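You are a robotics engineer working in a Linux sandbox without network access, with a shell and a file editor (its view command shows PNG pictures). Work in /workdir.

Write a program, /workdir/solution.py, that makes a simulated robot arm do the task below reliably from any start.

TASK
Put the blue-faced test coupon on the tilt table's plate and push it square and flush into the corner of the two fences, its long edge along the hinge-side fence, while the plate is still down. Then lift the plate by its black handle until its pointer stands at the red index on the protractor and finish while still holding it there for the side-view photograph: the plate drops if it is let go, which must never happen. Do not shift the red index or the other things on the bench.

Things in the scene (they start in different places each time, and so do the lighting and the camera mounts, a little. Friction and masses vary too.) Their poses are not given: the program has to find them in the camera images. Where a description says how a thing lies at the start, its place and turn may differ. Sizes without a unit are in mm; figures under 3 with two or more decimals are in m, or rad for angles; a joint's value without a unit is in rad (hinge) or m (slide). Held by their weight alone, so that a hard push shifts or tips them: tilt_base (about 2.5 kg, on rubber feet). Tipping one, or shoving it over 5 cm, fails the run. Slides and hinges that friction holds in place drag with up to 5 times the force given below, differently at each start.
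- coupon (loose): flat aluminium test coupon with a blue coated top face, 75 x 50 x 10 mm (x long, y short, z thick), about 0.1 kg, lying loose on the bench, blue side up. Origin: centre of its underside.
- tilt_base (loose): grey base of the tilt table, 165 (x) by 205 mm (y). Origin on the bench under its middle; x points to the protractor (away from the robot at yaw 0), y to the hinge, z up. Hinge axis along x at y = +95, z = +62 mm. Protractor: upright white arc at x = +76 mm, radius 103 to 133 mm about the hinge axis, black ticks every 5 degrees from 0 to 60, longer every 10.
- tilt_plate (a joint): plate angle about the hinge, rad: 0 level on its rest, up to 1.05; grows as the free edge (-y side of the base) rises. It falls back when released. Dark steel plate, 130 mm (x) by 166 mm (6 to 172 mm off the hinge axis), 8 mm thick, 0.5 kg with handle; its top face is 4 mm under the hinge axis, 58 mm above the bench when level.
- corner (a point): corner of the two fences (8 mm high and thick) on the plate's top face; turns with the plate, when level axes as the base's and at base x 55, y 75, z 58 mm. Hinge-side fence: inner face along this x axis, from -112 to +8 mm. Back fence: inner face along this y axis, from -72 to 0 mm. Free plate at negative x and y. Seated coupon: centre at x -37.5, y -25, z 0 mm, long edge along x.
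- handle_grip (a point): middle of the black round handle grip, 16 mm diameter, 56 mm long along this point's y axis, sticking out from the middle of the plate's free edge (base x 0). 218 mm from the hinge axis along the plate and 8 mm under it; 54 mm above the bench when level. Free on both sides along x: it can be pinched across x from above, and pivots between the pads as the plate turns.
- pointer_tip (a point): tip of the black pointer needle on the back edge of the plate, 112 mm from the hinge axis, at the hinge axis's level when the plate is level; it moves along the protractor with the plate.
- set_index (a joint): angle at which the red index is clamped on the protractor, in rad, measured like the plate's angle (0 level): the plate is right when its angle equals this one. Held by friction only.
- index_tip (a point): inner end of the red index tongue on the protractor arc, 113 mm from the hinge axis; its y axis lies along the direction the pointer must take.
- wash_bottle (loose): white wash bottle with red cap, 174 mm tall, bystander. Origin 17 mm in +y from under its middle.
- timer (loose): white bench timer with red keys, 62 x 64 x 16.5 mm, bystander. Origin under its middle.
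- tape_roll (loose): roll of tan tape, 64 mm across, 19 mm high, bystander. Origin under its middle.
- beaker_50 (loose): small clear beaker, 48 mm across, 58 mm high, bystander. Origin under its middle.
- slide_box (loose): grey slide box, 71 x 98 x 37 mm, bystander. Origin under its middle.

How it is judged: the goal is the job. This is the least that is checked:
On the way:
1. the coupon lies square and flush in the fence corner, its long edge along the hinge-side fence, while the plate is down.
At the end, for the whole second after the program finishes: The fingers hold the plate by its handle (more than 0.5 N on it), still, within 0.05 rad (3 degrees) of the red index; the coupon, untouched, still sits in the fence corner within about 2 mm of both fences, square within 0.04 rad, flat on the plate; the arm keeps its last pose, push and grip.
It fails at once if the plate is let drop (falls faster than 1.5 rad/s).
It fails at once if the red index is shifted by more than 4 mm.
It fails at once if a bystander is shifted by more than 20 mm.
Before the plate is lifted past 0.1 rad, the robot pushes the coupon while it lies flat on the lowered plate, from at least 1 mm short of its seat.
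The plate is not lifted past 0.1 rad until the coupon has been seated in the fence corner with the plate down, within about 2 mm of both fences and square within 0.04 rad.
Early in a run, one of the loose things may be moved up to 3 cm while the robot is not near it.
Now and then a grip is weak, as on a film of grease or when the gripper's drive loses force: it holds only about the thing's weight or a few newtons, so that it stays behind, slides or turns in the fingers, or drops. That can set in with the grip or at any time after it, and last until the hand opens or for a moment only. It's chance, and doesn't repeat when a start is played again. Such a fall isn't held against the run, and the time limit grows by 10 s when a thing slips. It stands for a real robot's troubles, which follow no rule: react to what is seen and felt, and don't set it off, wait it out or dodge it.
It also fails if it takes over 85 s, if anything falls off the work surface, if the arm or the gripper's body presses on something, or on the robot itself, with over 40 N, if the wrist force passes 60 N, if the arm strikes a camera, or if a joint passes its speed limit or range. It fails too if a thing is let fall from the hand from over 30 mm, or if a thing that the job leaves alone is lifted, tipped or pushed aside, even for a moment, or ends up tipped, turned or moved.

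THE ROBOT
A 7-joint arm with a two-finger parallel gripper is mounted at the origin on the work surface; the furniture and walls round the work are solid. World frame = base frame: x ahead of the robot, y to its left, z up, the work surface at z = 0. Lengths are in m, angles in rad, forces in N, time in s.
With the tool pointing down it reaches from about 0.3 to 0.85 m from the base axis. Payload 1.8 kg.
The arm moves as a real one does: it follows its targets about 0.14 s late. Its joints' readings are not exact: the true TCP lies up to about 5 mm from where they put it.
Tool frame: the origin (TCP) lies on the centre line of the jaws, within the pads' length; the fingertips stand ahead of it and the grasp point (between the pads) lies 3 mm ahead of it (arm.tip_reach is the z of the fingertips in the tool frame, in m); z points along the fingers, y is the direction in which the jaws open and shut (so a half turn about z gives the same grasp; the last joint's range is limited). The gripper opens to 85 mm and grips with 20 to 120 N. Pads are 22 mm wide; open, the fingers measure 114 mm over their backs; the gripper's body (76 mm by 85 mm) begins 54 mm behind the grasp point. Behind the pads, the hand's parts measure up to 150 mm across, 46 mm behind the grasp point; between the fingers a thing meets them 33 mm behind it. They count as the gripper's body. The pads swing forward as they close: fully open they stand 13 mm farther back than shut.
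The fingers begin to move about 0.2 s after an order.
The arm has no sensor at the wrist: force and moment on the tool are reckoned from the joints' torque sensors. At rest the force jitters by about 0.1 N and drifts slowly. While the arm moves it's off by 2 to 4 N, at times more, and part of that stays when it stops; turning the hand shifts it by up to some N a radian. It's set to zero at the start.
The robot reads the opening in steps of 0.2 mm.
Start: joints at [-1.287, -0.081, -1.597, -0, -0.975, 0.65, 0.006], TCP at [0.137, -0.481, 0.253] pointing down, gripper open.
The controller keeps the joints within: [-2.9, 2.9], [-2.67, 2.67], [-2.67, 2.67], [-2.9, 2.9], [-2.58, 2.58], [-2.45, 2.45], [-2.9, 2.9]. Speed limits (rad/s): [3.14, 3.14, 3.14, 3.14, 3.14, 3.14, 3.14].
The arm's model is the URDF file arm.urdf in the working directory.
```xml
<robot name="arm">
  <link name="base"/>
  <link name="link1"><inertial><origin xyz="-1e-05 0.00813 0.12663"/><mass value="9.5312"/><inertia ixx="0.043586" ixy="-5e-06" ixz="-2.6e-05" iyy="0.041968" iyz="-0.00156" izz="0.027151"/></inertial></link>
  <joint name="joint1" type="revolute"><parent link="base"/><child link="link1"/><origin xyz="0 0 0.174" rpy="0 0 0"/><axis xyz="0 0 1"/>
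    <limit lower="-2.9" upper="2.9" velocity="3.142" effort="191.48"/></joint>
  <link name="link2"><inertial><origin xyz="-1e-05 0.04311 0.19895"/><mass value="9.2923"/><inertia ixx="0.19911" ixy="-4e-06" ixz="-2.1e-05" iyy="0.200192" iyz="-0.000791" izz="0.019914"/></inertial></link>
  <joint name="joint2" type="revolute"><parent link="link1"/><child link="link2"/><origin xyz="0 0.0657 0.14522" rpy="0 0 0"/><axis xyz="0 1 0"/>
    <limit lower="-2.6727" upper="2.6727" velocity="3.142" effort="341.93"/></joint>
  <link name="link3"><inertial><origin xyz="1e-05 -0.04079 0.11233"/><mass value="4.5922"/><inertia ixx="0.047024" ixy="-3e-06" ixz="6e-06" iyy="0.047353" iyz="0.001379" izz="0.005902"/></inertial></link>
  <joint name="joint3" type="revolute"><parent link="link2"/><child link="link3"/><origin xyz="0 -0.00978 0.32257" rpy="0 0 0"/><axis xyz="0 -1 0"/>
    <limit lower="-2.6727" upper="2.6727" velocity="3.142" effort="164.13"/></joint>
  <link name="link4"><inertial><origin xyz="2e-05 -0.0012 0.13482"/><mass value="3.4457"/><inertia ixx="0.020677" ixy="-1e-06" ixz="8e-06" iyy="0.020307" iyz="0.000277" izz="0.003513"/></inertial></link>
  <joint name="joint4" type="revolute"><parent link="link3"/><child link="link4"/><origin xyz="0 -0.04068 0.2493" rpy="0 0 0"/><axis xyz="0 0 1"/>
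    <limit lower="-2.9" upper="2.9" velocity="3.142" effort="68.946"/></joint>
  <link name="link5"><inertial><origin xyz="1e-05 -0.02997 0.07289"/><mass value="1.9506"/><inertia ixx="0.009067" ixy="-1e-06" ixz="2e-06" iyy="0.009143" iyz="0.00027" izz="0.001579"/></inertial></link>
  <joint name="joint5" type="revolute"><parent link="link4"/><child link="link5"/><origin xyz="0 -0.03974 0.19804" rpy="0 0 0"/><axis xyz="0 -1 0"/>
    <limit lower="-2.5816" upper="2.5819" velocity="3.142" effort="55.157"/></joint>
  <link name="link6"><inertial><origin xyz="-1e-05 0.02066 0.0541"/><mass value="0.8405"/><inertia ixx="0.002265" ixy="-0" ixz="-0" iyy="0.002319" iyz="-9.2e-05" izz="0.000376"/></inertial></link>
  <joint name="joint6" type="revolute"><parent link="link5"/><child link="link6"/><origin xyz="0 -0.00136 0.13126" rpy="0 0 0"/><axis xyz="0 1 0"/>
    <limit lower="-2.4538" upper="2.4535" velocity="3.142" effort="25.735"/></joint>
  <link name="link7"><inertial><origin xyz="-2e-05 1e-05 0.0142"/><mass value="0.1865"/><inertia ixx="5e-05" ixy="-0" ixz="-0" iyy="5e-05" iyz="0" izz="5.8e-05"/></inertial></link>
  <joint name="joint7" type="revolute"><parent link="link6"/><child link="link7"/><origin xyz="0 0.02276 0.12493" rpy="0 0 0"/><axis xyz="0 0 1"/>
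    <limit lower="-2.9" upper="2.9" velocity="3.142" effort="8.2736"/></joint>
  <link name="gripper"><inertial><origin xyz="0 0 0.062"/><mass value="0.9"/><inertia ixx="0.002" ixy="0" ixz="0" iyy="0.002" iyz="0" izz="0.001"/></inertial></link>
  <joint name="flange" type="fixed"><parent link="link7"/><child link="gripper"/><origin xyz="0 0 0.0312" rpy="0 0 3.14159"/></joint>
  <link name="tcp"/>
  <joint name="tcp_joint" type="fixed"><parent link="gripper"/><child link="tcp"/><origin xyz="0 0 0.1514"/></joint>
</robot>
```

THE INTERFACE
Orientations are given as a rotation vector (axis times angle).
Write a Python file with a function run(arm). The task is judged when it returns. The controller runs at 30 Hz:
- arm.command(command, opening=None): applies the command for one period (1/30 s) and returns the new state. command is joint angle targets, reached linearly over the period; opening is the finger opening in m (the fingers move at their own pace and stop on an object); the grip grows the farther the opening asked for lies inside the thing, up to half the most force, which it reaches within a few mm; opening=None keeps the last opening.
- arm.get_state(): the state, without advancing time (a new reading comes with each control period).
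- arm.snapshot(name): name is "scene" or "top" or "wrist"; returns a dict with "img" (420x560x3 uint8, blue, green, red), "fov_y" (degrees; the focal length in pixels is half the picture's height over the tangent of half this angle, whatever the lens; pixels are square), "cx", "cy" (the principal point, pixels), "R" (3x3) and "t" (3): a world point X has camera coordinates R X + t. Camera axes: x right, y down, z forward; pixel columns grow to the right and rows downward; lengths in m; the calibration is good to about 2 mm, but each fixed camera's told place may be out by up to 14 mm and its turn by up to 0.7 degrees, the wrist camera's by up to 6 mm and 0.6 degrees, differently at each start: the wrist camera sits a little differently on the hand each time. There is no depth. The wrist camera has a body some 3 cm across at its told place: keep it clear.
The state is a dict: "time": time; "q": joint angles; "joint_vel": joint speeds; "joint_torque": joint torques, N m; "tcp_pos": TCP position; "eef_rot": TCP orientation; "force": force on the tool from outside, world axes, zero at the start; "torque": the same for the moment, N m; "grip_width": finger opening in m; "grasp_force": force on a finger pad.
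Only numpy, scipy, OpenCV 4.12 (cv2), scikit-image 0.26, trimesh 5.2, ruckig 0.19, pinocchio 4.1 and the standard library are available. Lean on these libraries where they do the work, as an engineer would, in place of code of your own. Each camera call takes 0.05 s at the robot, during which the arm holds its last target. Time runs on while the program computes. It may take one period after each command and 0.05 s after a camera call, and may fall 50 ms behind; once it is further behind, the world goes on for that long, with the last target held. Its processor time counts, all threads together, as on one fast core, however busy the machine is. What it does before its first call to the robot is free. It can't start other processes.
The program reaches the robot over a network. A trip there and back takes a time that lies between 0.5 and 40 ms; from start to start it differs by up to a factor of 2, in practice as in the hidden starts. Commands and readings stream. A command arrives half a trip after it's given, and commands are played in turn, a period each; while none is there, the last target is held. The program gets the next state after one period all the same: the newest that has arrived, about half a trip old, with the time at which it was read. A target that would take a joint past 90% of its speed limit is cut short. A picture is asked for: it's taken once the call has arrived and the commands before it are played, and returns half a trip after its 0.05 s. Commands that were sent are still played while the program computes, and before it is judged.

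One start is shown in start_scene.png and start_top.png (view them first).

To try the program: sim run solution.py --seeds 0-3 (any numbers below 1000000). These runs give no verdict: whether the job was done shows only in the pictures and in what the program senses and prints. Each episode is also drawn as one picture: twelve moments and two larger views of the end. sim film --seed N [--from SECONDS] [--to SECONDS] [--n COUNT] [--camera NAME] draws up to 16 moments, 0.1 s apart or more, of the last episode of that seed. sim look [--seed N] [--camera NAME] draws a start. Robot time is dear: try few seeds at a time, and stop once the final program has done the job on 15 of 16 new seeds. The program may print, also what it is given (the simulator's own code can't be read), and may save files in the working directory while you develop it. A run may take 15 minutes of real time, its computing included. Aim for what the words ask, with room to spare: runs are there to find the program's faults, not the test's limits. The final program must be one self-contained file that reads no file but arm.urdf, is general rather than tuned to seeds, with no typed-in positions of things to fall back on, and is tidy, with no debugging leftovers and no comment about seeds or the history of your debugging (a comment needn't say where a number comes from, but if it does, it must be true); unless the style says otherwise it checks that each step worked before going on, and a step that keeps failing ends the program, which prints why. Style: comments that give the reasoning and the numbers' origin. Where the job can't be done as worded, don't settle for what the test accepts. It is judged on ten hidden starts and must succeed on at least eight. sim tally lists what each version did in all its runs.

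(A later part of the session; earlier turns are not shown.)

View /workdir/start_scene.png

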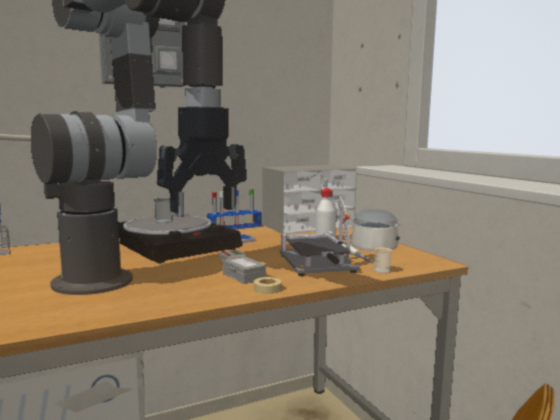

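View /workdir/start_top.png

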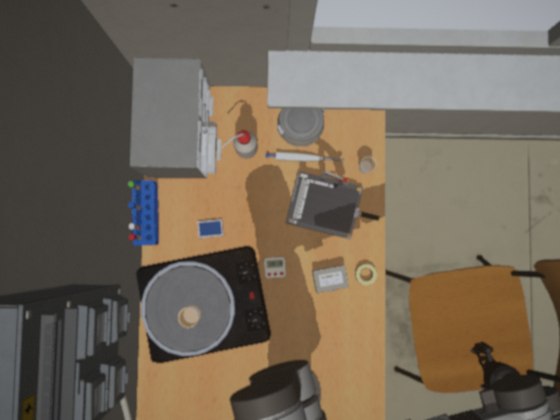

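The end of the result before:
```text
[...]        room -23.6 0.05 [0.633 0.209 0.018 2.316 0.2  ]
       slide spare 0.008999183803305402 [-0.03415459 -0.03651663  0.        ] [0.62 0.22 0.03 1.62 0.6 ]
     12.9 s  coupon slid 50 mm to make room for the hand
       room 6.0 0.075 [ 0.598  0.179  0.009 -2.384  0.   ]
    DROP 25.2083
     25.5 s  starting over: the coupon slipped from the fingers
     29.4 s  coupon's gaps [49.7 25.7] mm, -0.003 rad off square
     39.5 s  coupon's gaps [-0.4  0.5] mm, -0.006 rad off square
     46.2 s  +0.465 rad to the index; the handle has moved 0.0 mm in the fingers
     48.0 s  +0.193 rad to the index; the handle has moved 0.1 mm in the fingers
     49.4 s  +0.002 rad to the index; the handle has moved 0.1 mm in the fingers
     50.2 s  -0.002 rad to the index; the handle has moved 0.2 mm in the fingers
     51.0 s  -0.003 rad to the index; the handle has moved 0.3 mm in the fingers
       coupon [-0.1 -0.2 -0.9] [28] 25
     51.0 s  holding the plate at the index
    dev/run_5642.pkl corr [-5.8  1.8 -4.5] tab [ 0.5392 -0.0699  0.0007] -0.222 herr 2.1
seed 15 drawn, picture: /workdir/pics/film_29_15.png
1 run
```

```bash
cd /workdir; cp solution.py dev/with_dbg.py; sed -i '/#DBG/d' solution.py; sed -n 1,420p solution.py
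```

```bash
cd /workdir; sleep 1; sed -n '421,760p' solution.py
```

```bash
cd /workdir; sleep 1; sed -n '761,$p' solution.py; awk 'length>120' solution.py | wc -l
```

```text
"""Seat a test coupon in the fence corner of a tilt table, then hold the plate at the red index.

1. The top camera finds the table and the coupon roughly.
2. Three wrist views of the table calibrate the wrist camera's mount and give the index angle.
3. The coupon is laid on the plate clear of the fences and pushed home, fence by fence.
4. The handle is pinched and swung about the hinge; the wrist camera checks the plate's angle.

Sideways positions come from fitting edge models to wrist pictures. Heights come from touch,
because the joint readings can be 5 mm out and the coupon is only 10 mm thick.
Units are m, rad, N and s. Sizes are the task's own unless a comment says otherwise.
"""
from collections import namedtuple
from itertools import accumulate, product

import cv2
import numpy as np
import pinocchio as pin
from ruckig import InputParameter, Ruckig, Synchronization, Trajectory
from scipy.ndimage import map_coordinates
from scipy.optimize import least_squares
from scipy.spatial.transform import Rotation

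cv2.setNumThreads(1)        # all threads' time is charged, so more of them gain nothing

DT = 1 / 30

# The tilt table, in the frame of its base.
HINGE = np.array([0.0, 0.095, 0.062])
PLATE_Z = 0.058
CORNER = np.array([0.055, 0.075])
HANDLE = np.array([0.0, -0.123, 0.054])
HANDLE_WIDTH = 0.016
TICK_X, TONGUE_X, POINTER_X = 0.0738, 0.071, 0.0693     # measured by parallax in wrist pictures
BASE_MIDDLE_Y = 0.012       # pictures show the base's middle this much nearer the hinge than its origin
# Boxes (low corner, high corner) that the hand must keep out of. The hinge bearings, the index
# clamp and the top of the arc are rounded up from wrist pictures.
BASE_BOX = ((-0.083, -0.091, 0.0), (0.083, 0.115, PLATE_Z))
RAISED_BOXES = (((-0.080, 0.083, 0.0), (0.080, 0.107, 0.076)),      # hinge
                ((-0.057, 0.075, 0.0), (0.063, 0.083, 0.066)),      # hinge-side fence
                ((0.055, -0.017, 0.0), (0.072, 0.083, 0.066)),      # back fence and pointer
                ((-0.016, -0.151, 0.0), (0.016, -0.077, 0.062)),    # handle
                ((0.066, -0.065, 0.0), (0.086, 0.060, 0.190)))      # protractor and index

COUPON = np.array([0.075, 0.050])
COUPON_HEIGHT = 0.010
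FACE_BOX = ((*-COUPON / 2, -COUPON_HEIGHT), (*COUPON / 2, 0.0))     # the coupon, about its face's middle
BLUE_FACE = np.array([0.0662, 0.041])   # measured: a bare rim 4.5 mm wide runs round the coating
# Where the coupon is laid down: wholly on the plate, with room for an opened finger before the
# hinge-side fence and for the hand's 75 mm half width before the protractor.
LAY_DOWN = np.array([-0.015, 0.020])
SEAT_GAP, SEAT_YAW = 0.0012, 0.02       # about half of what the task allows
ANGLE_TOLERANCE = 0.015                 # under a third of what the task allows

# The hand.
MAX_OPENING = 0.085
PAD_HALF_WIDTH = 0.011
GRASP_DEPTH = 0.003                     # grasp point ahead of the TCP
JOINT_SPEED = 2.2                       # 70% of the limit
WRIST_RANGE = 2.75                      # the last joint's 2.9 rad less a margin
SQUEEZE = 0.010                         # ordering this far inside a thing gives the full grip
FIRM_GRIP = 15.0                        # the gripper's least sound grip is 20 N
# Balls (x, y, z, radius) in the TCP frame round the fingers' upper links, the wrist and its camera.
HIGH_BALLS = np.array([(0, 0.063, -0.080, 0.014), (0, -0.063, -0.080, 0.014),
                       (0, 0, -0.110, 0.045), (0, 0, -0.190, 0.045), (0.084, -0.020, -0.120, 0.020)])
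LEAST_ROOM = 0.005                      # to spare round the hand when it pinches the coupon
TALLEST = 0.22                          # the drawer cabinet, measured by parallax
TRAVEL_Z = TALLEST + 0.045              # the fingertips pass about 25 mm over it
SURVEY_Z = 0.225                        # open fingertips 30 mm over the protractor
# With the jaws across the table's y the camera hangs over the protractor; leaning the hand back
# by this much takes it 30 mm inward and 15 mm up.
PLATE_LEAN = 0.2
# Leaning this far from the plate's normal keeps the pointer and the coupon's edge in view during
# the lift, and leaves the hand about upright at the end.
HANDLE_LEAN = 0.7
# Above the 2 to 4 N force error, and far below the table's weight of 30 N.
TOUCH_FORCE = 5.0
CRASH_FORCE = 28.0                      # more than a touch leaves behind, less than the 40 N allowed
YIELD_RATE = 0.0006                     # m/s per N; at about 5 N/mm it settles in twice the arm's lag
CREEP_SPEED = 0.012                     # the arm's 0.14 s lag is then under 2 mm


class StepFailed(Exception):
    """A step did not work, but the job can be taken up again after a fresh look."""


class JobFailed(Exception):
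    """The job cannot go on."""


# ------------------------------------------------------------------------------------ geometry

def rigid(shift=(0, 0, 0), turn=(0, 0, 0)):
    """4x4 transform from a translation and a rotation vector."""
    matrix = np.eye(4)
    matrix[:3, :3] = pin.exp3(np.asarray(turn, float))
    matrix[:3, 3] = shift
    return matrix


def planar(x, y, yaw, z=0.0):
    return rigid((x, y, z), (0, 0, yaw))


def apply(matrix, points):
    return np.asarray(points) @ matrix[:3, :3].T + matrix[:3, 3]


def yaw_of(matrix):
    return np.arctan2(matrix[1, 0], matrix[0, 0])


def wrap(angle, period=2 * np.pi):
    return (angle + period / 2) % period - period / 2


def tilted(angle):
    """Moves points of the level plate to where they are with the plate at this angle."""
    return rigid(HINGE, (-angle, 0, 0)) @ rigid(-HINGE)


def on_arc(x, radius, angle):
    """Points at a radius and plate angle about the hinge axis."""
    x, radius, angle = np.broadcast_arrays(x, radius, angle)
    return np.stack([x, HINGE[1] - radius * np.cos(angle), HINGE[2] + radius * np.sin(angle)], -1)


def hand_frame(pose):
    """TCP frame of a hand pose (x, y, z, yaw, lean).

    Yaw is the bearing of the camera's side of the hand. Lean is a turn about the jaws' axis,
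    away from pointing down, that swings the fingertips toward that side.
    """
    return planar(pose[0], pose[1], pose[3], pose[2]) @ rigid(turn=(0, -pose[4], 0)) \
        @ np.diag([1.0, -1.0, -1.0, 1.0])


def shifted(pose, shift):
    return pose + np.r_[shift, 0, 0]


def at_height(pose, z):
    return np.r_[pose[:2], z, pose[3:]]


def box_distance(points, box):
    return np.linalg.norm(points - np.clip(points, *box), axis=-1)


def box_corners(matrix, box, margin):
    """Corners of a box that is widened by a margin and placed by `matrix`."""
    return apply(matrix, list(product(*np.add(box, np.outer([-margin, margin], [1, 1, 0])).T)))


def over_plate(point):
    """Whether a point in the table's frame is above the plate or its hinge."""
    return abs(point[0]) < 0.075 and -0.085 < point[1] < 0.105


def finger_balls(opening):
    """Balls (x, y, z, radius) in the TCP frame round the parts of the hand that come low.

    They are the fingertips, the knuckles (150 mm across when fully open) and the body's rim.
    """
    side = opening / 2
    return np.array([(sx * x, sy * y, z, radius) for sx in (-1, 1) for sy in (-1, 1) for x, y, z, radius in (
        (0.006, side + 0.004, 0.008, 0.006), (0.007, side + 0.025, -0.042, 0.008), (0.028, 0.015, -0.061, 0.010))])


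# -------------------------------------------------------------------------------------- vision

# Sample points on an object's edges, their tangents, and the direction of the brighter side.
# A zero direction marks a thin dark line, whose middle is sought.
Edges = namedtuple("Edges", "points tangents bright")


def edge(start, end, count, bright=(0, 0, 0)):
    """Samples of a straight edge whose ends are given in mm."""
    points = np.linspace(start, end, count) / 1000
    tangent = (points[-1] - points[0]) / np.linalg.norm(points[-1] - points[0])
    return Edges(points, np.tile(tangent, (count, 1)), np.tile(np.array(bright, float), (count, 1)))


def join(*parts):
    return Edges(*(np.vstack(field) for field in zip(*parts)))


def plate_edges(eye):
    """Edges that turn with the plate, as seen from the point eye.

    The light comes from above, so the contrast is at the rims of top faces: bright fences, dark
    plate. Where one of the plate's dark sides faces the eye, its outline is that side's lower
    edge; the round handle's outline depends on the viewpoint too.
    """
    near, far, free = np.where([eye[0] < -0.065, eye[0] > 0.065, eye[1] < -0.077], 50, 58)
    sight = (eye - HANDLE) * [1, 0, 1]
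    sine = HANDLE_WIDTH / 2 / np.linalg.norm(sight)
    sight /= np.linalg.norm(sight)
    across = np.sqrt(1 - sine ** 2) * np.cross([0, 1, 0], sight)
    handle = [edge(8 * out + [0, -100, 54], 8 * out + [0, -143, 54], 8, out)
              for out in (sine * sight + across, sine * sight - across)]
    return join(edge((-52, 75, 66), (50, 75, 66), 18, (0, 1, 0)),
                edge((55, 8, 66), (55, 70, 66), 12, (1, 0, 0)),
                edge((63, 8, 66), (63, 70, 66), 8, (-1, 0, 0)),
                edge((-65, -70, near), (-65, 65, near), 16, (-1, 0, 0)),
                edge((65, -70, far), (65, -45, far), 4, (1, 0, 0)),
                edge((-58, -77, free), (-20, -77, free), 6, (0, -1, 0)),
                edge((20, -77, free), (58, -77, free), 6, (0, -1, 0)),
                edge((57, 3, 66), (61, 3, 66), 2, (0, 1, 0)),
                # The bright block that carries the handle (measured).
                edge((-14.7, -80, 58.5), (-14.7, -86, 58.5), 3, (1, 0, 0)),
                edge((14.7, -80, 58.5), (14.7, -86, 58.5), 3, (-1, 0, 0)),
                edge((-11, -77.7, 58.5), (11, -77.7, 58.5), 5, (0, -1, 0)),
                edge((-11, -89.2, 58.5), (11, -89.2, 58.5), 4, (0, 1, 0)),
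                *handle)


# The ticks begin at a radius of 105 mm and run to 114 mm, the long ones to 121 mm (measured).
TICKS = join(*(edge(1000 * on_arc(TICK_X, 0.108, np.radians(degrees)),
                    1000 * on_arc(TICK_X, 0.111 if degrees % 10 else 0.118, np.radians(degrees)), 2)
               for degrees in range(0, 61, 5)))
POINTER = edge(1000 * on_arc(POINTER_X, 0.105, 0.0), 1000 * on_arc(POINTER_X, 0.110, 0.0), 4)


def face_edges():
    """Outline of the coupon's blue face about its middle; the inside is the bluer side."""
    x, y = 500 * BLUE_FACE
    return join(*(edge((3 - x, s * y, 0), (x - 3, s * y, 0), 14, (0, -s, 0)) for s in (-1, 1)),
                *(edge((s * x, 3 - y, 0), (s * x, y - 3, 0), 10, (-s, 0, 0)) for s in (-1, 1)))


class View:
    """One picture. `camera` takes world points to camera coordinates."""

    def __init__(self, shot, correction=np.eye(4)):
        self.image = shot["img"]
        focal = self.image.shape[0] / 2 / np.tan(np.radians(shot["fov_y"]) / 2)
        self.lens = np.array([[focal, 0, shot["cx"]], [0, focal, shot["cy"]], [0, 0, 1]])
        self.told = np.vstack([np.c_[shot["R"], shot["t"]], [0, 0, 0, 1]])
        self.camera = correction @ self.told
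        blue, green, red = cv2.split(self.image.astype(np.float32))
        value = np.maximum(np.maximum(blue, green), red)
        self.grey = 100 * np.log(value + 20)        # steps in per cent, the same in light and shadow
        self.blueness = np.maximum(blue - red, 0)
        self.redness = red + blue - 2 * green       # about zero on greys, haze and the orange bench
        hsv = cv2.cvtColor(self.image, cv2.COLOR_BGR2HSV)
        # Measured saturations: the bluish plate up to 30, the coupon down to 60 under lens flare.
        self.blue = cv2.inRange(hsv, (95, 45, 0), (135, 255, 255)) & cv2.inRange(self.blueness, 12, 255)
        # Flare also tints black things orange, but leaves them darker than the bench in shadow.
        self.bench = cv2.inRange(hsv, (6, 75, 0), (35, 255, 255))
        light = cv2.mean(value, self.bench)[0]
        self.bench[value < 0.33 * light] = 0
        # The black hot plate and the blue rack are under 80 mm high; what is taller is pale.
        self.low = self.bench | self.blue | cv2.inRange(value, 0, 0.4 * light)

    def project(self, matrix, points):
        pixels = apply(matrix, points) @ self.lens.T
        return pixels[..., :2] / pixels[..., 2:]

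    def plane_to_pixels(self, matrix, z):
        """Homography from the plane at height z of the frame that `matrix` places."""
        return self.lens @ np.c_[matrix[:3, :2], apply(matrix, (0, 0, z))]

    def edge_pixels(self, matrix, edges):
        """Where the edge samples should appear: pixels, tangents, normals to the bright side."""
        pixels = self.project(matrix, edges.points)
        along = self.project(matrix, edges.points + 1e-3 * edges.tangents) - pixels
        along /= np.linalg.norm(along, axis=1, keepdims=True)
        normals = along[:, ::-1] * [1, -1]
        to_bright = self.project(matrix, edges.points + 1e-3 * edges.bright) - pixels
        normals[(to_bright * normals).sum(1) < 0] *= -1
        return pixels, along, normals


def sample(channel, pixels):
    """Interpolated pixel values; NaN outside the picture."""
    return map_coordinates(channel, [pixels[..., 1], pixels[..., 0]], order=1, cval=np.nan)


def match_edges(view, channel, matrix, edges, window):
    """Seek each sample's edge within `window` pixels; returns points, pixels and normals."""
    pixels, along, normals = view.edge_pixels(matrix, edges)
    steps = np.arange(-window - 2, window + 2.1, 0.5)
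    grid = pixels[:, None] + steps[:, None] * normals[:, None]
    profile = sum(sample(channel, grid + side * along[:, None]) for side in (-1, 0, 1)) / 3
    is_line = ~edges.bright.any(1, keepdims=True)
    response = np.where(is_line, (profile[:, 6:] + profile[:, :-6]) / 2 - profile[:, 3:-3],
                        profile[:, 5:-1] - profile[:, 1:-5])
    response = np.nan_to_num(response)
    best = response[:, 1:-1].argmax(1) + 1
    before, peak, after = (response[np.arange(len(best)), best + i] for i in (-1, 0, 1))
    offset = steps[3:-3][best] + 0.25 * (before - after) / np.minimum(before - 2 * peak + after, -1e-6)
    found = (peak > 8) & (peak >= before) & (peak >= after)     # 8 is well above the noise
    return edges.points[found], (pixels + offset[:, None] * normals)[found], normals[found]


def fit_edges(view, channel, parts, spread, windows):
    """Fit parameters so that the models' edges lie on the picture's.

    Each part is (edges, function from the parameters to the part's camera-frame pose). The
    parameters start at zero and are expected within `spread` of it. Returns them with the
    number of each part's samples that end within a pixel of an edge.
    """
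    spread = np.asarray(spread)
    values = np.zeros(len(spread))
    for window in windows:
        matches = [match_edges(view, channel, place(values), edges, window) for edges, place in parts]
        scale = max(window / 4, 0.5)

        def misses(x):
            return [((view.project(place(x), points) - pixels) * normals).sum(1)
                    for (_, place), (points, pixels, normals) in zip(parts, matches)]

        def cost(x):
            # Cauchy loss on the pixels alone: shadows and fingers give false matches.
            miss = np.concatenate(misses(x))
            return np.r_[np.sign(miss) * scale * np.sqrt(np.log1p((miss / scale) ** 2)), x / spread]

        values = least_squares(cost, values, x_scale=spread, ftol=1e-4, max_nfev=15).x
    return values, [int((abs(miss) < 1).sum()) for miss in misses(values)]


def edge_scores(view, matrix, edges, placements):
    """How well each placement of the edge points (or each batch of them) lies on the picture's edges."""
    smooth = cv2.GaussianBlur(view.grey, (0, 0), 1.2)
    slopes = [np.pad(slope, 1) for slope in np.gradient(smooth)]
    normals = view.edge_pixels(matrix, edges)[2]
    scores = []
    for points in placements:
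        pixels = np.rint(view.project(matrix, points)).astype(int) + 1
        row = pixels[..., 1].clip(0, slopes[0].shape[0] - 1)
        column = pixels[..., 0].clip(0, slopes[0].shape[1] - 1)
        slope = slopes[1][row, column] * normals[:, 0] + slopes[0][row, column] * normals[:, 1]
        # Saturating, so that many faint edges outvote a few glaring ones.
        scores.append(np.tanh(slope.clip(0) / 8).sum(-1))
    return np.array(scores)


def search_pose(view, matrix, edges, sideways, upward, yaws):
    """The best of a grid of small moves of the object that `matrix` places."""
    shifts = np.stack(np.meshgrid(sideways, sideways, upward), -1).reshape(-1, 3)
    scores = edge_scores(view, matrix, edges,
                         (apply(planar(0, 0, yaw), edges.points) + shifts[:, None] for yaw in yaws))
    turn, shift = np.unravel_index(scores.argmax(), scores.shape)
    return rigid(shifts[shift], (0, 0, yaws[turn]))


def visible_plate_edges(view, matrix):
    """The plate's edges, less those beside the coupon, whose bright rim mimics a fence."""
    edges = plate_edges(np.linalg.inv(matrix)[:3, 3])
    rim = 0.006 * view.lens[0, 0] / apply(matrix, edges.points)[:, 2]
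    to_blue = sample(cv2.distanceTransform(~view.blue, cv2.DIST_L2, 3), view.project(matrix, edges.points))
    return Edges(*(field[~(to_blue < rim + 2)] for field in edges))


def fit_table(view, table):
    """Pose of the table, plate down; None if it is not seen.

    The guess `table` may be 45 mm and 0.2 rad out: the top camera's error, or a shove. Searching
    for the whole model first keeps the fit from taking the base's edges for the plate's.
    """
    for grid in ((np.linspace(-0.045, 0.045, 31), [0.0], np.linspace(-0.2, 0.2, 11)),
                 (np.linspace(-0.006, 0.006, 9), np.linspace(-0.006, 0.006, 5), np.linspace(-0.03, 0.03, 7))):
        edges = plate_edges(np.linalg.inv(view.camera @ table)[:3, 3])
        table = table @ search_pose(view, view.camera @ table, edges, *grid)
    # The ticks repeat every few pixels, so they join in only once the plate has fixed the pose.
    for ticks, windows in (((), (3,)), ((TICKS,), (2, 2))):
        start = view.camera @ table
        parts = [(edges, lambda x: start @ rigid(x[:3], x[3:]))
                 for edges in (visible_plate_edges(view, start), *ticks)]
        values, hits = fit_edges(view, view.grey, parts, [0.004] * 3 + [0.005, 0.005, 0.02], windows)
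        table = table @ rigid(values[:3], values[3:])
    return table if hits[0] >= 45 else None


def fit_raised_plate(view, table, expected):
    """The plate's camera-frame pose and angle while its handle is held; None if it is not seen.

    The angle rests on the arm's told pose, so it is good to about 0.01 rad.
    """
    start = view.camera @ table
    edges = plate_edges(np.linalg.inv(start @ tilted(expected))[:3, 3])
    # The handle may have slid down the pads, and the told pose may be a few mm out sideways.
    angles = expected + np.arange(-0.15, 0.03, 0.006)
    sideways = np.linspace(-0.005, 0.005, 9)
    shifts = np.stack(np.meshgrid(sideways, sideways, [0.0]), -1).reshape(-1, 3)
    scores = edge_scores(view, start @ tilted(expected), edges,
                         (apply(tilted(angle - expected), edges.points + shifts[:, None]) for angle in angles))
    turn, shift = np.unravel_index(scores.argmax(), scores.shape)
    # Small turns are taken about the handle, which is the best known point.
    guess = start @ tilted(angles[turn]) @ rigid(shifts[shift] + HANDLE)

    def place(x):
        return guess @ rigid(x[:3], x[3:]) @ rigid(-HANDLE)

    parts = [(join(visible_plate_edges(view, place(np.zeros(6))), POINTER), place)]
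    values, hits = fit_edges(view, view.grey, parts, [0.003] * 3 + [0.01] * 3, (3, 2, 2))
    if hits[0] < 25:
        return None
    arm = apply(np.linalg.inv(start) @ place(values), HANDLE) - HINGE
    level = HANDLE - HINGE
    return place(values), np.arctan2(arm[2], -arm[1]) - np.arctan2(level[2], -level[1])


def read_index(view, matrix):
    """Angle of the red tongue above the level of the base or plate that `matrix` places, or None."""
    angles = np.arange(-0.3, 1.1, 0.002)
    pixels = view.project(matrix, on_arc(TONGUE_X, np.linspace(0.116, 0.125, 10)[:, None], angles))
    red = np.nan_to_num(sample(view.redness, pixels)).mean(0)
    red -= np.median(red)
    if red.max() < 15:      # measured: 35 in the dimmest light
        return None
    weight = (red - 0.3 * red.max()).clip(0) * (abs(angles - angles[red.argmax()]) < 0.06)
    return np.average(angles, weights=weight)


def blue_rectangle(view, frame, z):
    """Pose of the blue patch most like the coupon's face at height z of `frame`, or None.

    The blue tube rack and the pipette's button are told from it by their size.
    """
```

```text
    to_plane = np.linalg.inv(view.plane_to_pixels(view.camera @ frame, z))
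    best, least = None, 0.025
    for outline in cv2.findContours(view.blue, cv2.RETR_EXTERNAL, cv2.CHAIN_APPROX_SIMPLE)[0]:
        corners = cv2.perspectiveTransform(outline.astype(np.float32), to_plane)
        centre, size, degrees = cv2.minAreaRect(corners)
        misfit = abs(np.sort(size)[::-1] - BLUE_FACE).sum()
        if misfit < least and cv2.contourArea(corners) > 0.7 * size[0] * size[1]:
            yaw = np.radians(degrees + 90 * (size[0] < size[1]))
            best, least = planar(*centre, wrap(yaw, np.pi), z), misfit
    return best


def fit_coupon(view, table):
    """The coupon's face in the table's frame, and whether it lies flat; None if it is not seen."""
    for support in (PLATE_Z, 0.0):
        face = blue_rectangle(view, table, support + COUPON_HEIGHT)
        if face is not None and (support > 0) == over_plate(face[:3, 3]):
            start = view.camera @ table @ face
            parts = [(face_edges(), lambda x: start @ planar(*x))]
            values, hits = fit_edges(view, view.blueness, parts, [0.01, 0.01, 0.2], (6, 3, 3))
            return face @ planar(*values), hits[0] >= 36        # three quarters of the outline
    return None


def still_seated(view, plate):
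    """Whether the part of the coupon in view lies at its seat on the plate that `plate` places."""
    seat = plate @ planar(*(CORNER - COUPON / 2), 0, PLATE_Z + COUPON_HEIGHT)
    edges = face_edges()
    in_view = (view.project(seat, edges.points)[:, 1] > 6).sum()
    values, hits = fit_edges(view, view.blueness, [(edges, lambda x: seat @ planar(*x))], [0.01, 0.01, 0.1], (6, 3))
    return hits[0] >= in_view / 2 and abs(values[:2]).max() < 0.002


def table_from_above(view):
    """Rough pose of the table: a bench-free rectangle with a handle and bench all round it."""
    cell, half = 0.004, 44
    grid = np.array([[cell, 0, 0.1], [0, cell, -0.7], [0, 0, 1]])       # covers the arm's reach
    bench = cv2.warpPerspective(view.bench, view.plane_to_pixels(view.camera, 0.04) @ grid, (220, 350),
                                flags=cv2.INTER_LINEAR | cv2.WARP_INVERSE_MAP).astype(np.float32) / 255
    cells = np.mgrid[-half:half + 1, -half:half + 1, :1].T[0] * cell
    found = []
    for yaw in np.arange(-np.pi, np.pi, 0.07):
        x, y, _ = np.moveaxis(apply(planar(0, 0, -yaw), cells), -1, 0)
        handle = (abs(x) < 0.008) & (y < -0.095) & (y > -0.150)
        y = y - BASE_MIDDLE_Y
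        base = (abs(x) < 0.080) & (abs(y) < 0.100)
        ring = (abs(x) < 0.105) & (abs(y) < 0.125) & ((abs(x) > 0.087) | (abs(y) > 0.107)) & ~handle
        template = ring / ring.sum() - base / base.sum() - 0.2 * handle / handle.sum()
        _, score, _, place = cv2.minMaxLoc(cv2.matchTemplate(bench, template.astype(np.float32), cv2.TM_CCORR))
        found.append((score, *(grid @ [place[0] + half, place[1] + half, 1])[:2], yaw))
    score, *pose = max(found)
    return planar(*pose) if score > 0.4 else None


class ClutterMap:
    """Whatever a picture shows outside the mask `free`, leaving out the given convex bodies."""

    def __init__(self, view, free, left_out):
        free = free.copy()
        for corners in left_out:
            outline = np.rint(view.project(view.camera, corners)).astype(np.int32)
            cv2.fillConvexPoly(free, cv2.convexHull(outline), 255)
        self.view = view
        self.pixels_to_clutter = cv2.distanceTransform(cv2.medianBlur(free, 5), cv2.DIST_L2, 5)

    def distance(self, points):
        """From points to the nearest line of sight that ends on clutter; NaN if out of view."""
        view = self.view
        metres_per_pixel = apply(view.camera, points)[..., 2] / view.lens[0, 0]
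        return sample(self.pixels_to_clutter, view.project(view.camera, points)) * metres_per_pixel


def calibrate(views, tables):
    """Hand-eye calibration from views at different hand yaws and the table pose fitted in each.

    Returns the correction to the told camera pose, the table's pose, and the largest sideways
    disagreement left, which is large if the table moved between the views.
    """
    marks = np.array([[*CORNER, PLATE_Z], [-0.065, 0.075, PLATE_Z], HANDLE, on_arc(TICK_X, 0.113, 0.5)])
    seen = [apply(view.camera @ table, marks) for view, table in zip(views, tables)]
    start = planar(*tables[-1][:2, 3], yaw_of(tables[-1]))
    # The mount is told to within 6 mm and 0.6 degrees; the table stands flat on the bench.
    spread = np.array([0.004] * 3 + [0.006] * 3 + [0.1, 0.1, 0.003, 0.005, 0.005, 1.0])

    def poses(x):
        return rigid(x[:3], x[3:6]), start @ rigid(x[6:9], x[9:])

    def misses(x):
        correction, table = poses(x)
        return np.array([apply(correction @ view.told @ table, marks) for view in views]) - seen

    values = least_squares(lambda x: np.r_[(misses(x) / [0.001, 0.001, 0.002]).ravel(), x / spread],
                           np.zeros(12), x_scale=spread).x
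    return *poses(values), np.linalg.norm(misses(values).mean(1)[:, :2], axis=1).max()


# -------------------------------------------------------------------------------------- motion

def profile(start, goal, speed, acceleration, stretch=1.0):
    """Jerk-limited straight path from rest to rest, one point per control period."""
    plan, path = InputParameter(len(start)), Trajectory(len(start))
    plan.current_position, plan.target_position = list(start), list(goal)
    plan.max_velocity, plan.max_acceleration = speed, acceleration
    plan.max_jerk = [8 * limit for limit in acceleration]
    plan.synchronization = Synchronization.Phase
    Ruckig(len(start)).calculate(plan, path)
    step = DT / stretch
    return [np.array(path.at_time(min(time, path.duration))[0])
            for time in np.arange(step, path.duration + step, step)]


class Robot:
    """The arm, commanded in hand poses (see hand_frame)."""

    def __init__(self, arm):
        self.arm = arm
        self.model = pin.buildModelFromUrdf("arm.urdf")
        self.data = self.model.createData()
        self.tcp = self.model.getFrameId("tcp")
        self.state = arm.get_state()
        self.joints = np.array(self.state["q"])
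        self.wrist_bend = self.joints[5]
        frame = self.forward(self.joints)
        self.pose = np.r_[frame[:3, 3], yaw_of(frame), 0.0]
        self.opening = MAX_OPENING

    def forward(self, joints):
        pin.framesForwardKinematics(self.model, self.data, joints)
        return self.data.oMf[self.tcp].homogeneous.copy()

    def inverse(self, pose, near):
        """Joints for a pose, near the given ones.

        The spare freedom holds the sixth joint at its starting bend, and bends it further, which
        adds reach, once the elbow is within 1.3 rad of straight.
        """
        goal, joints = hand_frame(pose), near.copy()
        for _ in range(20):
            frame = self.forward(joints)
            stretch = max(joints[2] + 1.3, 0.0)
            error = np.r_[goal[:3, 3] - frame[:3, 3], pin.log3(goal[:3, :3] @ frame[:3, :3].T),
                          self.wrist_bend + 3 * stretch ** 2 - joints[5]]
            if abs(error).max() < 1e-5:
                break
            jacobian = np.vstack([pin.computeFrameJacobian(self.model, self.data, joints, self.tcp, pin.LOCAL_WORLD_ALIGNED),
                                  [0, 0, -6 * stretch, 0, 0, 1, 0]])
            joints += np.linalg.solve(jacobian.T @ jacobian + 1e-6 * np.eye(7), jacobian.T @ error)
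        if abs(error).max() > 1e-3 or (abs(joints) > self.model.upperPositionLimit - 0.02).any():
            raise JobFailed("a pose is out of the arm's reach")
        return joints

    def tip_depth(self, opening, lean):
        """How far the lowest corner of the pads lies under the TCP."""
        # The pads swing on an arc, 13 mm back when fully open; the power law follows that arc.
        reach = self.arm.tip_reach - 0.013 * (opening / MAX_OPENING) ** 2.5
        return reach * np.cos(lean) + PAD_HALF_WIDTH * abs(np.sin(lean))

    def step(self, pose):
        self.joints = self.inverse(pose, self.joints)
        self.pose = np.array(pose)
        self.state = self.arm.command(self.joints, self.opening)

    def wait(self, seconds):
        for _ in range(round(seconds / DT)):
            self.step(self.pose)

    def set_opening(self, opening, ramp=DT):
        """Order the fingers, gradually over `ramp` seconds, and wait until they have stopped."""
        for self.opening in np.linspace(self.opening, opening, round(ramp / DT) + 1)[1:]:
            self.step(self.pose)
        self.wait(0.35)         # they start 0.2 s after the order
        for _ in range(12):
            before = self.state["grip_width"]
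            self.wait(0.1)
            if abs(self.state["grip_width"] - before) < 0.0003:
                break

    def holds(self, width):
        return abs(self.state["grip_width"] - width) < 0.004

    def check_grip(self, width, what):
        if not self.holds(width) or self.state["grasp_force"] < FIRM_GRIP:
            raise StepFailed(f"no firm grip on {what} ({1000 * self.state['grip_width']:.0f} mm, "
                             f"{self.state['grasp_force']:.0f} N)")

    def move(self, goal, speed=0.4, check=None):
        """Straight move, slowed if a joint would be too fast; `check` is called every period."""
        limits = [speed] * 3 + [1.8, 1.0], [min(1.2, 4 * speed)] * 3 + [5.0, 3.0]
        path = profile(self.pose, goal, *limits)
        joints = np.array(list(accumulate(path, lambda near, pose: self.inverse(pose, near), initial=self.joints)))
        excess = abs(np.diff(joints, axis=0)).max(initial=0) / DT / JOINT_SPEED
        for pose in profile(self.pose, goal, *limits, stretch=max(excess, 1)):
            self.step(pose)
            if np.linalg.norm(self.state["force"]) > CRASH_FORCE:
                for back in np.linspace(pose, np.r_[self.state["tcp_pos"], pose[3:]], 5)[1:]:
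                    self.step(back)
                raise StepFailed("the hand ran into something")
            if check:
                check()

    def feel(self, direction, distance):
        """Creep on until something resists; returns the TCP's position there, or None.

        The force error depends on which way the joints turn, so the zero is taken once the arm
        is under way, in the first 5 mm.
        """
        direction = np.asarray(direction, float)
        start, gone, readings = self.pose, 0.0, []
        while gone < distance:
            gone += DT * CREEP_SPEED
            self.step(shifted(start, gone * direction))
            readings.append(-self.state["force"] @ direction)
            if len(readings) > 12:
                resisted = np.mean(readings[-2:]) - np.median(readings[7:12]) > TOUCH_FORCE
            else:
                resisted = readings[-1] - readings[0] > 2 * TOUCH_FORCE
            if resisted:
                contact = np.array(self.state["tcp_pos"])
                # The target has run ahead of the arm; pull it back so the force stops growing.
                self.step(shifted(start, ((contact - start[:3]) @ direction) * direction))
                return contact
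        return None


# ----------------------------------------------------------------------------------------- job

Grasp = namedtuple("Grasp", "pose width opening room")
DOWN = (0, 0, -1)


class Job:
    def __init__(self, arm):
        self.arm = arm
        self.robot = Robot(arm)
        self.correction = np.eye(4)     # of the wrist camera's told pose
        self.table = None               # the table's pose
        self.index = None               # angle of the red index
        self.coupon_at = None           # where the coupon is thought to be
        self.clutter_from_above = None  # the tall things that the top camera saw
        self.height_error = 0.0         # felt less nominal height of a surface
        self.pushed = False             # the coupon counts as seated only once it has been pushed
        self.hand_angle = 0.0           # how far the hand has been carried round the hinge
        self.sag = 0.0                  # how far the plate was last seen to hang below that
        self.give = np.zeros(2)         # how far the hand has yielded along the plate's x and y
        self.free_force = None          # force reading just before the handle was pinched

    def say(self, text):
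        print(f"{self.robot.state['time']:5.1f} s  {text}")

    # ---- looking

    def pose_at(self, x, y, z, yaw=0.0, lean=0.0):
        """Hand pose from one given in the table's frame, z being the height above the bench."""
        return np.r_[apply(self.table, (x, y, PLATE_Z))[:2], z + self.height_error,
                     yaw_of(self.table) + yaw, lean]

    def travel(self, goal, opening=MAX_OPENING):
        """Rise, cross above everything on the bench while the fingers move, and come down to the goal."""
        robot = self.robot
        ends = apply(np.linalg.inv(self.table), [robot.pose[:3], goal[:3]])
        # Close round the table, only the protractor has to be cleared.
        height = SURVEY_Z if (abs(ends[:, :2] - [0, -0.06]) < [0.1, 0.15]).all() else TRAVEL_Z
        robot.move(at_height(robot.pose, max(robot.pose[2], height)))
        robot.opening = opening
        # Leaning far while high up would stretch the arm out, so most of it waits for the descent.
        robot.move(np.r_[goal[:2], max(goal[2], height), goal[3], min(goal[4], 0.3)])
        robot.move(goal)

    def look(self, settle=0.3):
        self.robot.wait(settle)
        return View(self.arm.snapshot("wrist"), self.correction)

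    def update_table(self, view):
        """Follow a shift of the table; returns its full pose as this picture shows it."""
        seen = fit_table(view, self.table)
        if seen is None:
            raise StepFailed("the table is not where it was")
        change = np.linalg.inv(self.table) @ seen
        self.table = self.table @ planar(*apply(change, (0, 0, PLATE_Z))[:2], yaw_of(change))
        return seen

    def survey(self):
        """Find the table and the coupon, calibrate the wrist camera and read the index."""
        top = View(self.arm.snapshot("top"))
        rough_table = table_from_above(top)
        rough_coupon = blue_rectangle(top, np.eye(4), COUPON_HEIGHT)
        if rough_table is None or rough_coupon is None:
            raise JobFailed("the top camera does not show the table and the coupon")
        self.table = rough_table
        # A half turn of the hand separates the mount's error from the table's position; the
        # leaning view faces the protractor.
        stations = [(-0.06, -0.04, SURVEY_Z, -np.pi / 2, 0.0), (-0.07, -0.01, SURVEY_Z, 0.0, 0.45),
                    (-0.02, -0.03, SURVEY_Z, np.pi / 2, 0.0)]
        for _ in range(3):
            views, tables = [], []
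            for station in stations:
                self.robot.move(self.pose_at(*station))
                view = self.look()
                seen = fit_table(view, self.table)
                if seen is not None:
                    self.table = planar(*seen[:2, 3], yaw_of(seen))
                    views.append(view)
                    tables.append(seen)
            stations.reverse()
            if len(views) < 3:
                self.say("the table was missed in a view")
                continue
            correction, table, disagreement = calibrate(views, tables)
            angles = [read_index(view, view.camera @ seen) for view, seen in zip(views, tables)]
            angles = [angle for angle in angles if angle is not None]
            if disagreement < 0.002 and len(angles) >= 2 and np.diff(np.sort(angles)).min() < 0.02:
                self.correction, self.table, self.index = correction, table, np.median(angles)
                # The top camera is as far out for everything else as it was for the table.
                shift = (rough_table - table)[:3, 3] * [1, 1, 0]
                self.coupon_at = rough_coupon[:3, 3] - shift
                top.camera = top.camera @ rigid(shift)
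                self.clutter_from_above = ClutterMap(top, top.low, [
                    box_corners(rigid(-shift) @ rough_coupon, FACE_BOX, 0.008), *self.table_outline(0.012)])
                self.say(f"index at {self.index:.3f} rad (views: {np.round(angles, 3)}); "
                         f"views agree to {1000 * disagreement:.1f} mm")
                return
            self.say(f"the views disagree by {1000 * disagreement:.1f} mm; index {np.round(angles, 3)}")
        raise JobFailed("the table could not be measured")

    def find_coupon(self):
        """Look where the coupon should be, then round about.

        Returns its face in the table's frame, whether it lies flat, and the picture.
        """
        if over_plate(apply(np.linalg.inv(self.table), self.coupon_at)):
            # Straight down on the fence corner, and measured against the fences in this picture.
            self.travel(self.pose_at(-0.045, 0.0, 0.18, 0.0, PLATE_LEAN))
            view = self.look()
            found = fit_coupon(view, self.update_table(view))
            if found:
                return *found, view
        for shift in ((0, 0), (0, -0.10), (-0.10, 0), (0.08, 0), (0, 0.08)):
            # The camera is over the spot and the fingers are on the table's side of the picture.
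            self.travel(np.r_[self.coupon_at[:2] + shift + [0.02, -0.06], TRAVEL_Z, np.pi / 2, 0.2])
            view = self.look()
```

```text
            found = fit_coupon(view, self.table)
            if found:
                return *found, view
        raise JobFailed("the coupon's blue face is nowhere to be seen")

    # ---- carrying the coupon

    def table_outline(self, margin):
        return [box_corners(self.table, box, margin) for box in (BASE_BOX, *RAISED_BOXES)]

    def clearance(self, view, face):
        """A function giving the least room round the hand on its way down to a pose at the coupon."""
        coupon = box_corners(self.table @ face, FACE_BOX, 0.003)
        low_clutter = ClutterMap(view, view.bench, [coupon])
        high_clutter = ClutterMap(view, view.low, [coupon, *self.table_outline(0.004)])

        def to_table(centres):
            local = apply(np.linalg.inv(self.table), centres)
            return np.min([box_distance(local, box) for box in RAISED_BOXES], axis=0)

        def room(pose, opening):
            balls = finger_balls(opening)
            centres = apply(hand_frame(pose), balls[:, :3])
            low = to_table(centres)
            if not over_plate(face[:3, 3]):
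                low = np.fmin(low, low_clutter.distance(centres))
            # Seen from the wrist, things far off lie behind the high parts, so the top view has its
            # say as well: a place is free if either camera sees something low through it.
            centres = apply(hand_frame(pose), HIGH_BALLS[:, :3]) + np.outer([0, 0.04, 0.08, 0.13], [0, 0, 1])[:, None]
            centres[..., 2] = np.minimum(centres[..., 2], TALLEST)
            seen = np.fmax(high_clutter.distance(centres), self.clutter_from_above.distance(centres))
            high = np.fmin(to_table(centres), seen)
            return min((low - balls[:, 3]).min(), (high - HIGH_BALLS[:, 3]).min())

        return room

    def choose_grasp(self, face, room):
        """The pinch of the coupon, out of four, that leaves the hand the most room."""
        world = self.table @ face
        bearing = np.arctan2(world[1, 3], world[0, 3])
        options = []
        for quarter in range(4):
            turn = wrap(yaw_of(world) + quarter * np.pi / 2 - bearing)
            if abs(turn) > WRIST_RANGE:
                continue
            width, lean = (COUPON[0], 0.0) if quarter % 2 else (COUPON[1], PLATE_LEAN)
            opening = min(width + 0.012, MAX_OPENING)
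            depth = self.robot.tip_depth(opening, lean)
            pose = np.r_[world[:2, 3], face[2, 3] - COUPON_HEIGHT + depth, bearing + turn, lean]
            # Centre the pads, not the TCP, on the coupon.
            pose[:2] -= (depth - COUPON_HEIGHT / 2) * np.tan(lean) * np.array([np.cos(pose[3]), np.sin(pose[3])])
            spare = room(pose, opening)
            # Room beyond 20 mm is worth nothing; then the wrist turns as little as it can.
            options.append((min(spare, 0.02) - 0.001 * abs(turn), Grasp(pose, width, opening, spare)))
        return max(options, key=lambda option: option[0])[1]

    def make_room(self, face, room):
        """Slide a hemmed-in coupon, with the fingertips on top of it, to where it can be pinched."""
        robot = self.robot
        shifts = [radius * np.array([np.cos(way), np.sin(way), 0])
                  for radius in (0.02, 0.035, 0.05) for way in np.arange(12) * np.pi / 6]
        shift = max(shifts, key=lambda shift: min(self.choose_grasp(rigid(shift) @ face, room).room, 0.02)
                    - 0.1 * np.linalg.norm(shift))
        opening = 0.016     # two fingertips a little apart keep the coupon from turning
        start = (self.table @ face)[:3, 3]
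        bearing = np.arctan2(start[1], start[0])
        shift = self.table[:3, :3] @ shift * [1, 1, 0]

        def spare(pose):
            return min(room(pose, opening), room(shifted(pose, shift), opening), 0.012)

        def pressing(along, turn, lean):
            """Hand pose with the pads' lowest corners on the coupon's long axis."""
            ahead = self.arm.tip_reach * np.sin(lean) - PAD_HALF_WIDTH * np.cos(lean) * np.sign(lean)
            spot = apply(self.table @ face, (along, 0, 0)) - ahead * planar(0, 0, bearing + turn)[:3, 0]
            return np.r_[spot[:2], face[2, 3] + robot.tip_depth(opening, lean), bearing + turn, lean]

        # Upright on its middle if there is room; otherwise toward an end, or leaning away from the
        # obstacle. At 0.6 rad no part of the hand, camera included, is ahead of the fingertips.
        pose = max((pressing(along, turn, lean) for lean in (0.0, 0.3, 0.6) for along in (0.0, -0.015, 0.015)
                    for turn in sorted(np.linspace(-2.6, 2.6, 17), key=abs)), key=spare)
        if spare(pose) < -0.005:        # the balls are about this much larger than the hand
            raise JobFailed("there is no room for the hand at the coupon")
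        self.travel(shifted(pose, (0, 0, 0.06)), opening)
        self.touch_down(pose, "the coupon")
        robot.move(shifted(robot.pose, shift), speed=0.04)
        robot.wait(0.2)
        self.coupon_at = start + shift
        self.say(f"coupon slid {1000 * np.linalg.norm(shift):.0f} mm to make room for the hand")

    def touch_down(self, pose, what):
        """Lower the hand onto a surface it would meet at `pose`, and learn the height error."""
        expected = pose[2] + self.height_error
        margin = 0.008 if self.height_error else 0.012      # smaller once a surface has been felt
        self.robot.move(at_height(pose, expected + margin), speed=0.2)
        self.robot.wait(0.25)
        contact = self.robot.feel(DOWN, 2 * margin)
        if contact is None:
            raise StepFailed(f"{what} was not felt")
        return contact[2] - pose[2]

    def pick(self, face, grasp):
        """Pinch the coupon; returns the TCP's height above the coupon's underside."""
        robot = self.robot
        self.travel(shifted(grasp.pose, (0, 0, 0.09)), grasp.opening)
        # A last look from close by, in case the coupon has been moved meanwhile.
        found = fit_coupon(self.look(), self.table)
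        if found is None:
            raise StepFailed("the coupon is not under the hand")
        change = np.linalg.inv(face) @ found[0]
        if np.linalg.norm(change[:2, 3]) > 0.008:
            self.coupon_at = (self.table @ found[0])[:3, 3]
            raise StepFailed("the coupon has moved")
        pose = shifted(grasp.pose, (self.table @ found[0] - self.table @ face)[:3, 3] * [1, 1, 0])
        pose[3] += wrap(yaw_of(change), np.pi)
        robot.move(shifted(pose, (0, 0, 0.07)))
        error = self.touch_down(pose, "the surface under the coupon")
        if error > 0.007:
            raise StepFailed("a finger came down on top of something")
        self.height_error = error
        # The pads swing down as they close. The joints stick for the first 5 mm of a reversal
        # (measured), so raising the target only eases the arm, and the pads lift it the rest.
        height = robot.tip_depth(grasp.width, pose[4])
        robot.move(at_height(pose, face[2, 3] - COUPON_HEIGHT + error + height + 0.003))
        robot.set_opening(grasp.width - SQUEEZE, ramp=0.5)
        robot.check_grip(grasp.width, "the coupon")
        return height

    def lay_on_plate(self, face, grasp):
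        """Carry the coupon to the plate and lay it down, long edge along the hinge."""
        robot = self.robot
        height = self.pick(face, grasp)

        def check():
            if not robot.holds(grasp.width):
                raise StepFailed("the coupon slipped from the fingers")
            self.coupon_at = robot.state["tcp_pos"] * np.array([1, 1, 0])

        yaw = 0.0
        if grasp.width == COUPON[0]:
            yaw = np.copysign(np.pi / 2, robot.pose[3] - yaw_of(self.table))
        # Carried low, 25 mm over the hinge, so that a slip is a short fall. The hand comes in along
        # the plate's near side, away from the protractor, and turns only once it is clear of the clutter.
        carry = 0.100 + height
        robot.move(at_height(robot.pose, carry + self.height_error), speed=0.13, check=check)
        if not over_plate(face[:3, 3]):
            entry = self.pose_at(-0.045, np.clip(face[1, 3], -0.13, 0.13), carry)
            robot.move(np.r_[entry[:3], robot.pose[3:]], check=check)
        robot.move(self.pose_at(-0.035, LAY_DOWN[1], carry + 0.02, yaw, grasp.pose[4]), check=check)
        self.update_table(self.look())
        x = LAY_DOWN[0] - (height - COUPON_HEIGHT / 2) * np.tan(grasp.pose[4])
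        pose = at_height(self.pose_at(x, LAY_DOWN[1], 0, yaw, grasp.pose[4]), PLATE_Z + height)
        robot.move(shifted(pose, (0, 0, 0.035)), check=check)
        error = self.touch_down(pose, "the plate")
        if abs(error - self.height_error) < 0.003:      # otherwise the coupon sat askew in the fingers
            self.height_error = error
        robot.set_opening(grasp.opening)
        self.say("coupon laid on the plate")

    # ---- seating the coupon

    @staticmethod
    def seat_errors(face):
        """The coupon's gaps to the back and the hinge-side fence, and how far it is off square."""
        return CORNER - COUPON / 2 - face[:2, 3], wrap(yaw_of(face), np.pi)

    def push(self, face):
        """Push the coupon into the corner, one pad's front edge on each of its two free sides.

        The pads meet the middles of the sides, so that neither push turns the coupon. They herd
        it to just short of its seat, and then each pushes alone until its fence is felt.
        """
        robot = self.robot
        robot.opening = np.linalg.norm(COUPON) / 2
        heading = np.arctan2(*COUPON)
        offset = -COUPON / 4 - PAD_HALF_WIDTH * np.array([np.cos(heading), np.sin(heading)])
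        z = PLATE_Z + 0.0045 + robot.tip_depth(robot.opening, 0)    # about half way up its sides
        short = 0.007       # covers the arm's error and the 5 mm in which the force is zeroed

        def behind(centre, skew):
            x, y, _ = apply(planar(*centre, skew), np.r_[offset - short, 0])
            return self.pose_at(x, y, z, heading + skew)

        start = behind(face[:2, 3], self.seat_errors(face)[1])
        robot.move(shifted(start, (0, 0, 0.02)), speed=0.3)
        robot.wait(0.1)
        robot.move(start, speed=0.06)
        robot.wait(0.15)
        before = robot.state["force"]

        def check():
            if np.linalg.norm(robot.state["force"] - before) > 3 * TOUCH_FORCE:
                raise StepFailed("the coupon stuck on its way to the corner")

        robot.move(behind(CORNER - COUPON / 2, 0.0), speed=0.04, check=check)
        self.pushed = True
        # The hinge-side fence comes last: it is the longer contact and squares the coupon best.
        # That push slants toward the back fence, so the pad's friction keeps the coupon on it.
        for way in (0.0, np.pi / 2 - 0.35):
            direction = planar(0, 0, yaw_of(self.table) + way)[:3, 0]
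            robot.wait(0.15)
            if robot.feel(direction, 2 * short + 0.002) is None:
                raise StepFailed("the push met no fence")
            robot.move(shifted(robot.pose, -0.005 * direction))
        robot.wait(0.15)
        robot.move(shifted(robot.pose, (0, 0, 0.015)), speed=0.06)

    def seat_coupon(self):
        """Bring the coupon into the corner, deciding each time by what the camera sees."""
        for _ in range(7):
            face, flat, view = self.find_coupon()
            self.coupon_at = (self.table @ face)[:3, 3]
            gaps, skew = self.seat_errors(face)
            # It can be pushed if it lies flat before both fences and they will square it.
            if not (face[2, 3] > PLATE_Z and flat and abs(skew) < 0.4 and -0.002 < gaps.min() and gaps.max() < 0.07):
                room = self.clearance(view, face)
                grasp = self.choose_grasp(face, room)
                if grasp.room < LEAST_ROOM:
                    self.make_room(face, room)
                else:
                    self.lay_on_plate(face, grasp)
                continue
            self.say(f"coupon's gaps {np.round(1000 * gaps, 1)} mm, {skew:.3f} rad off square")
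            if self.pushed and gaps.max() < SEAT_GAP and abs(skew) < SEAT_YAW:
                return
            self.push(face)
        raise JobFailed("the coupon would not seat")

    # ---- lifting the plate

    def handle_pose(self, angle):
        """Hand pose on the handle. The hand turns with the plate, so nothing has to slide."""
        point = apply(tilted(angle), HANDLE + np.r_[self.give, 0])
        pose = self.pose_at(*point, np.pi / 2, HANDLE_LEAN - angle)
        return shifted(pose, -GRASP_DEPTH * hand_frame(pose)[:3, 2])

    def grip_handle(self):
        robot = self.robot
        back = -hand_frame(self.handle_pose(0))[:3, 2]
        self.travel(shifted(self.handle_pose(0), 0.07 * back), 0.045)
        self.update_table(self.look())
        robot.move(shifted(self.handle_pose(0), 0.04 * back))
        robot.move(self.handle_pose(0), speed=0.1)
        robot.wait(0.2)
        self.free_force = robot.state["force"]
        robot.set_opening(HANDLE_WIDTH - SQUEEZE)
        self.check_handle()

    def check_handle(self):
        self.robot.check_grip(HANDLE_WIDTH, "the handle")

    def follow_arc(self, angle):
        """One period on the handle's arc, yielding to any force that fights the hinge.

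        A hinge 2 mm from where it is thought to be loads this stiff arm with 10 N, and not much
        more would shift the table. The first 4 N may be the force's own error and are ignored.
        """
        load = (self.robot.state["force"] - self.free_force) @ (self.table @ tilted(angle))[:3, :2]
        self.give = np.clip(self.give + DT * YIELD_RATE * (load - load.clip(-4, 4)), -0.008, 0.008)
        self.hand_angle = angle
        self.robot.step(self.handle_pose(angle))

    def swing(self, angle):
        """Carry the hand on round the hinge by this angle and let it settle, minding the grip."""
        path = profile([self.hand_angle], [self.hand_angle + angle], [0.4], [1.5])
        for (angle,) in path + path[-1:] * 12:
            self.follow_arc(angle)
            self.check_handle()

    def lower_plate(self):
        """Set the plate back on its rest, by feel, so that the fingers can be opened."""
        robot = self.robot
        before = robot.state["force"][2]
        # Quickly to 0.04 rad, unless the handle has slid and the rest is met sooner.
        for (angle,) in profile([self.hand_angle], [min(self.hand_angle, self.sag + 0.04)], [0.5], [2.0]):
            self.follow_arc(angle)
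            if not robot.holds(HANDLE_WIDTH) or robot.state["force"][2] - before > 3 * TOUCH_FORCE:
                return
        robot.feel(DOWN, (self.hand_angle + 0.02) * (HINGE[1] - HANDLE[1]))

    def see_plate(self, settle):
        """Returns a picture, the held plate's pose in it, and the angle left to the index."""
        view = self.look(settle)
        seen = fit_raised_plate(view, self.table, self.hand_angle)
        if seen is None:
            raise StepFailed("the plate is not in the fingers where it should be")
        plate, angle = seen
        self.sag = max(self.hand_angle - angle, 0.0)
        # Reading the tongue against the plate itself leaves the arm's errors out.
        to_go = read_index(view, plate)
        if to_go is None or abs(to_go - (self.index - angle)) > 0.05:
            to_go = self.index - angle
        return view, plate, to_go

    def raise_to_index(self):
        """Raise the plate in stages, checking by camera after each that it has come along."""
        to_go, pinched_at = self.index, None
        for _ in range(12):
            resting = abs(to_go) <= ANGLE_TOLERANCE
            if not resting:
                # A low first stage tests the grip while a fall would be under 20 mm.
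                self.swing(min(to_go, 0.3 if self.hand_angle else 0.08))
            before = to_go
            view, plate, to_go = self.see_plate(0.7 if resting else 0.1)
            if pinched_at is None:
                pinched_at = apply(plate, HANDLE)
            slide = np.linalg.norm(apply(plate, HANDLE) - pinched_at)
            self.say(f"{to_go:+.3f} rad to the index; the handle has moved {1000 * slide:.1f} mm in the fingers")
            # The arm's own slack lets the plate hang about 0.02 rad low (measured), and 6 mm is
            # a third of the way off the pads.
            if self.sag > 0.05 or slide > 0.006:
                raise StepFailed("the handle slid in the fingers")
            self.check_handle()
            # Done when it is seen at the index twice running, without creeping in between.
            if resting and abs(to_go) <= ANGLE_TOLERANCE and abs(to_go - before) < 0.004:
                if not still_seated(view, plate):
                    raise StepFailed("the coupon has left its seat")
                return
        raise StepFailed("the plate would not stay at the index")

    def lift_plate(self):
        self.hand_angle, self.sag, self.give = 0.0, 0.0, np.zeros(2)
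        self.grip_handle()
        try:
            self.raise_to_index()
        except StepFailed:
            if self.robot.holds(HANDLE_WIDTH):
                self.lower_plate()
            raise

    # ---- the whole job

    def let_go(self):
        """Open the fingers a little after a failed step and back out along them."""
        robot = self.robot
        robot.set_opening(min(max(robot.state["grip_width"] + 0.014, 0.045), MAX_OPENING))
        if robot.pose[2] < TRAVEL_Z:
            robot.move(shifted(robot.pose, -0.04 * hand_frame(robot.pose)[:3, 2]), speed=0.15)

    def run(self):
        self.survey()
        for _ in range(5):
            try:
                self.seat_coupon()
                self.lift_plate()
                self.say("holding the plate at the index")
                return
            except StepFailed as failure:
                self.say(f"starting over: {failure}")
                self.let_go()
        raise JobFailed("too many steps failed")


def run(arm):
    try:
        Job(arm).run()
    except JobFailed as failure:
        print(f"Stopped: {failure}.")
1
```

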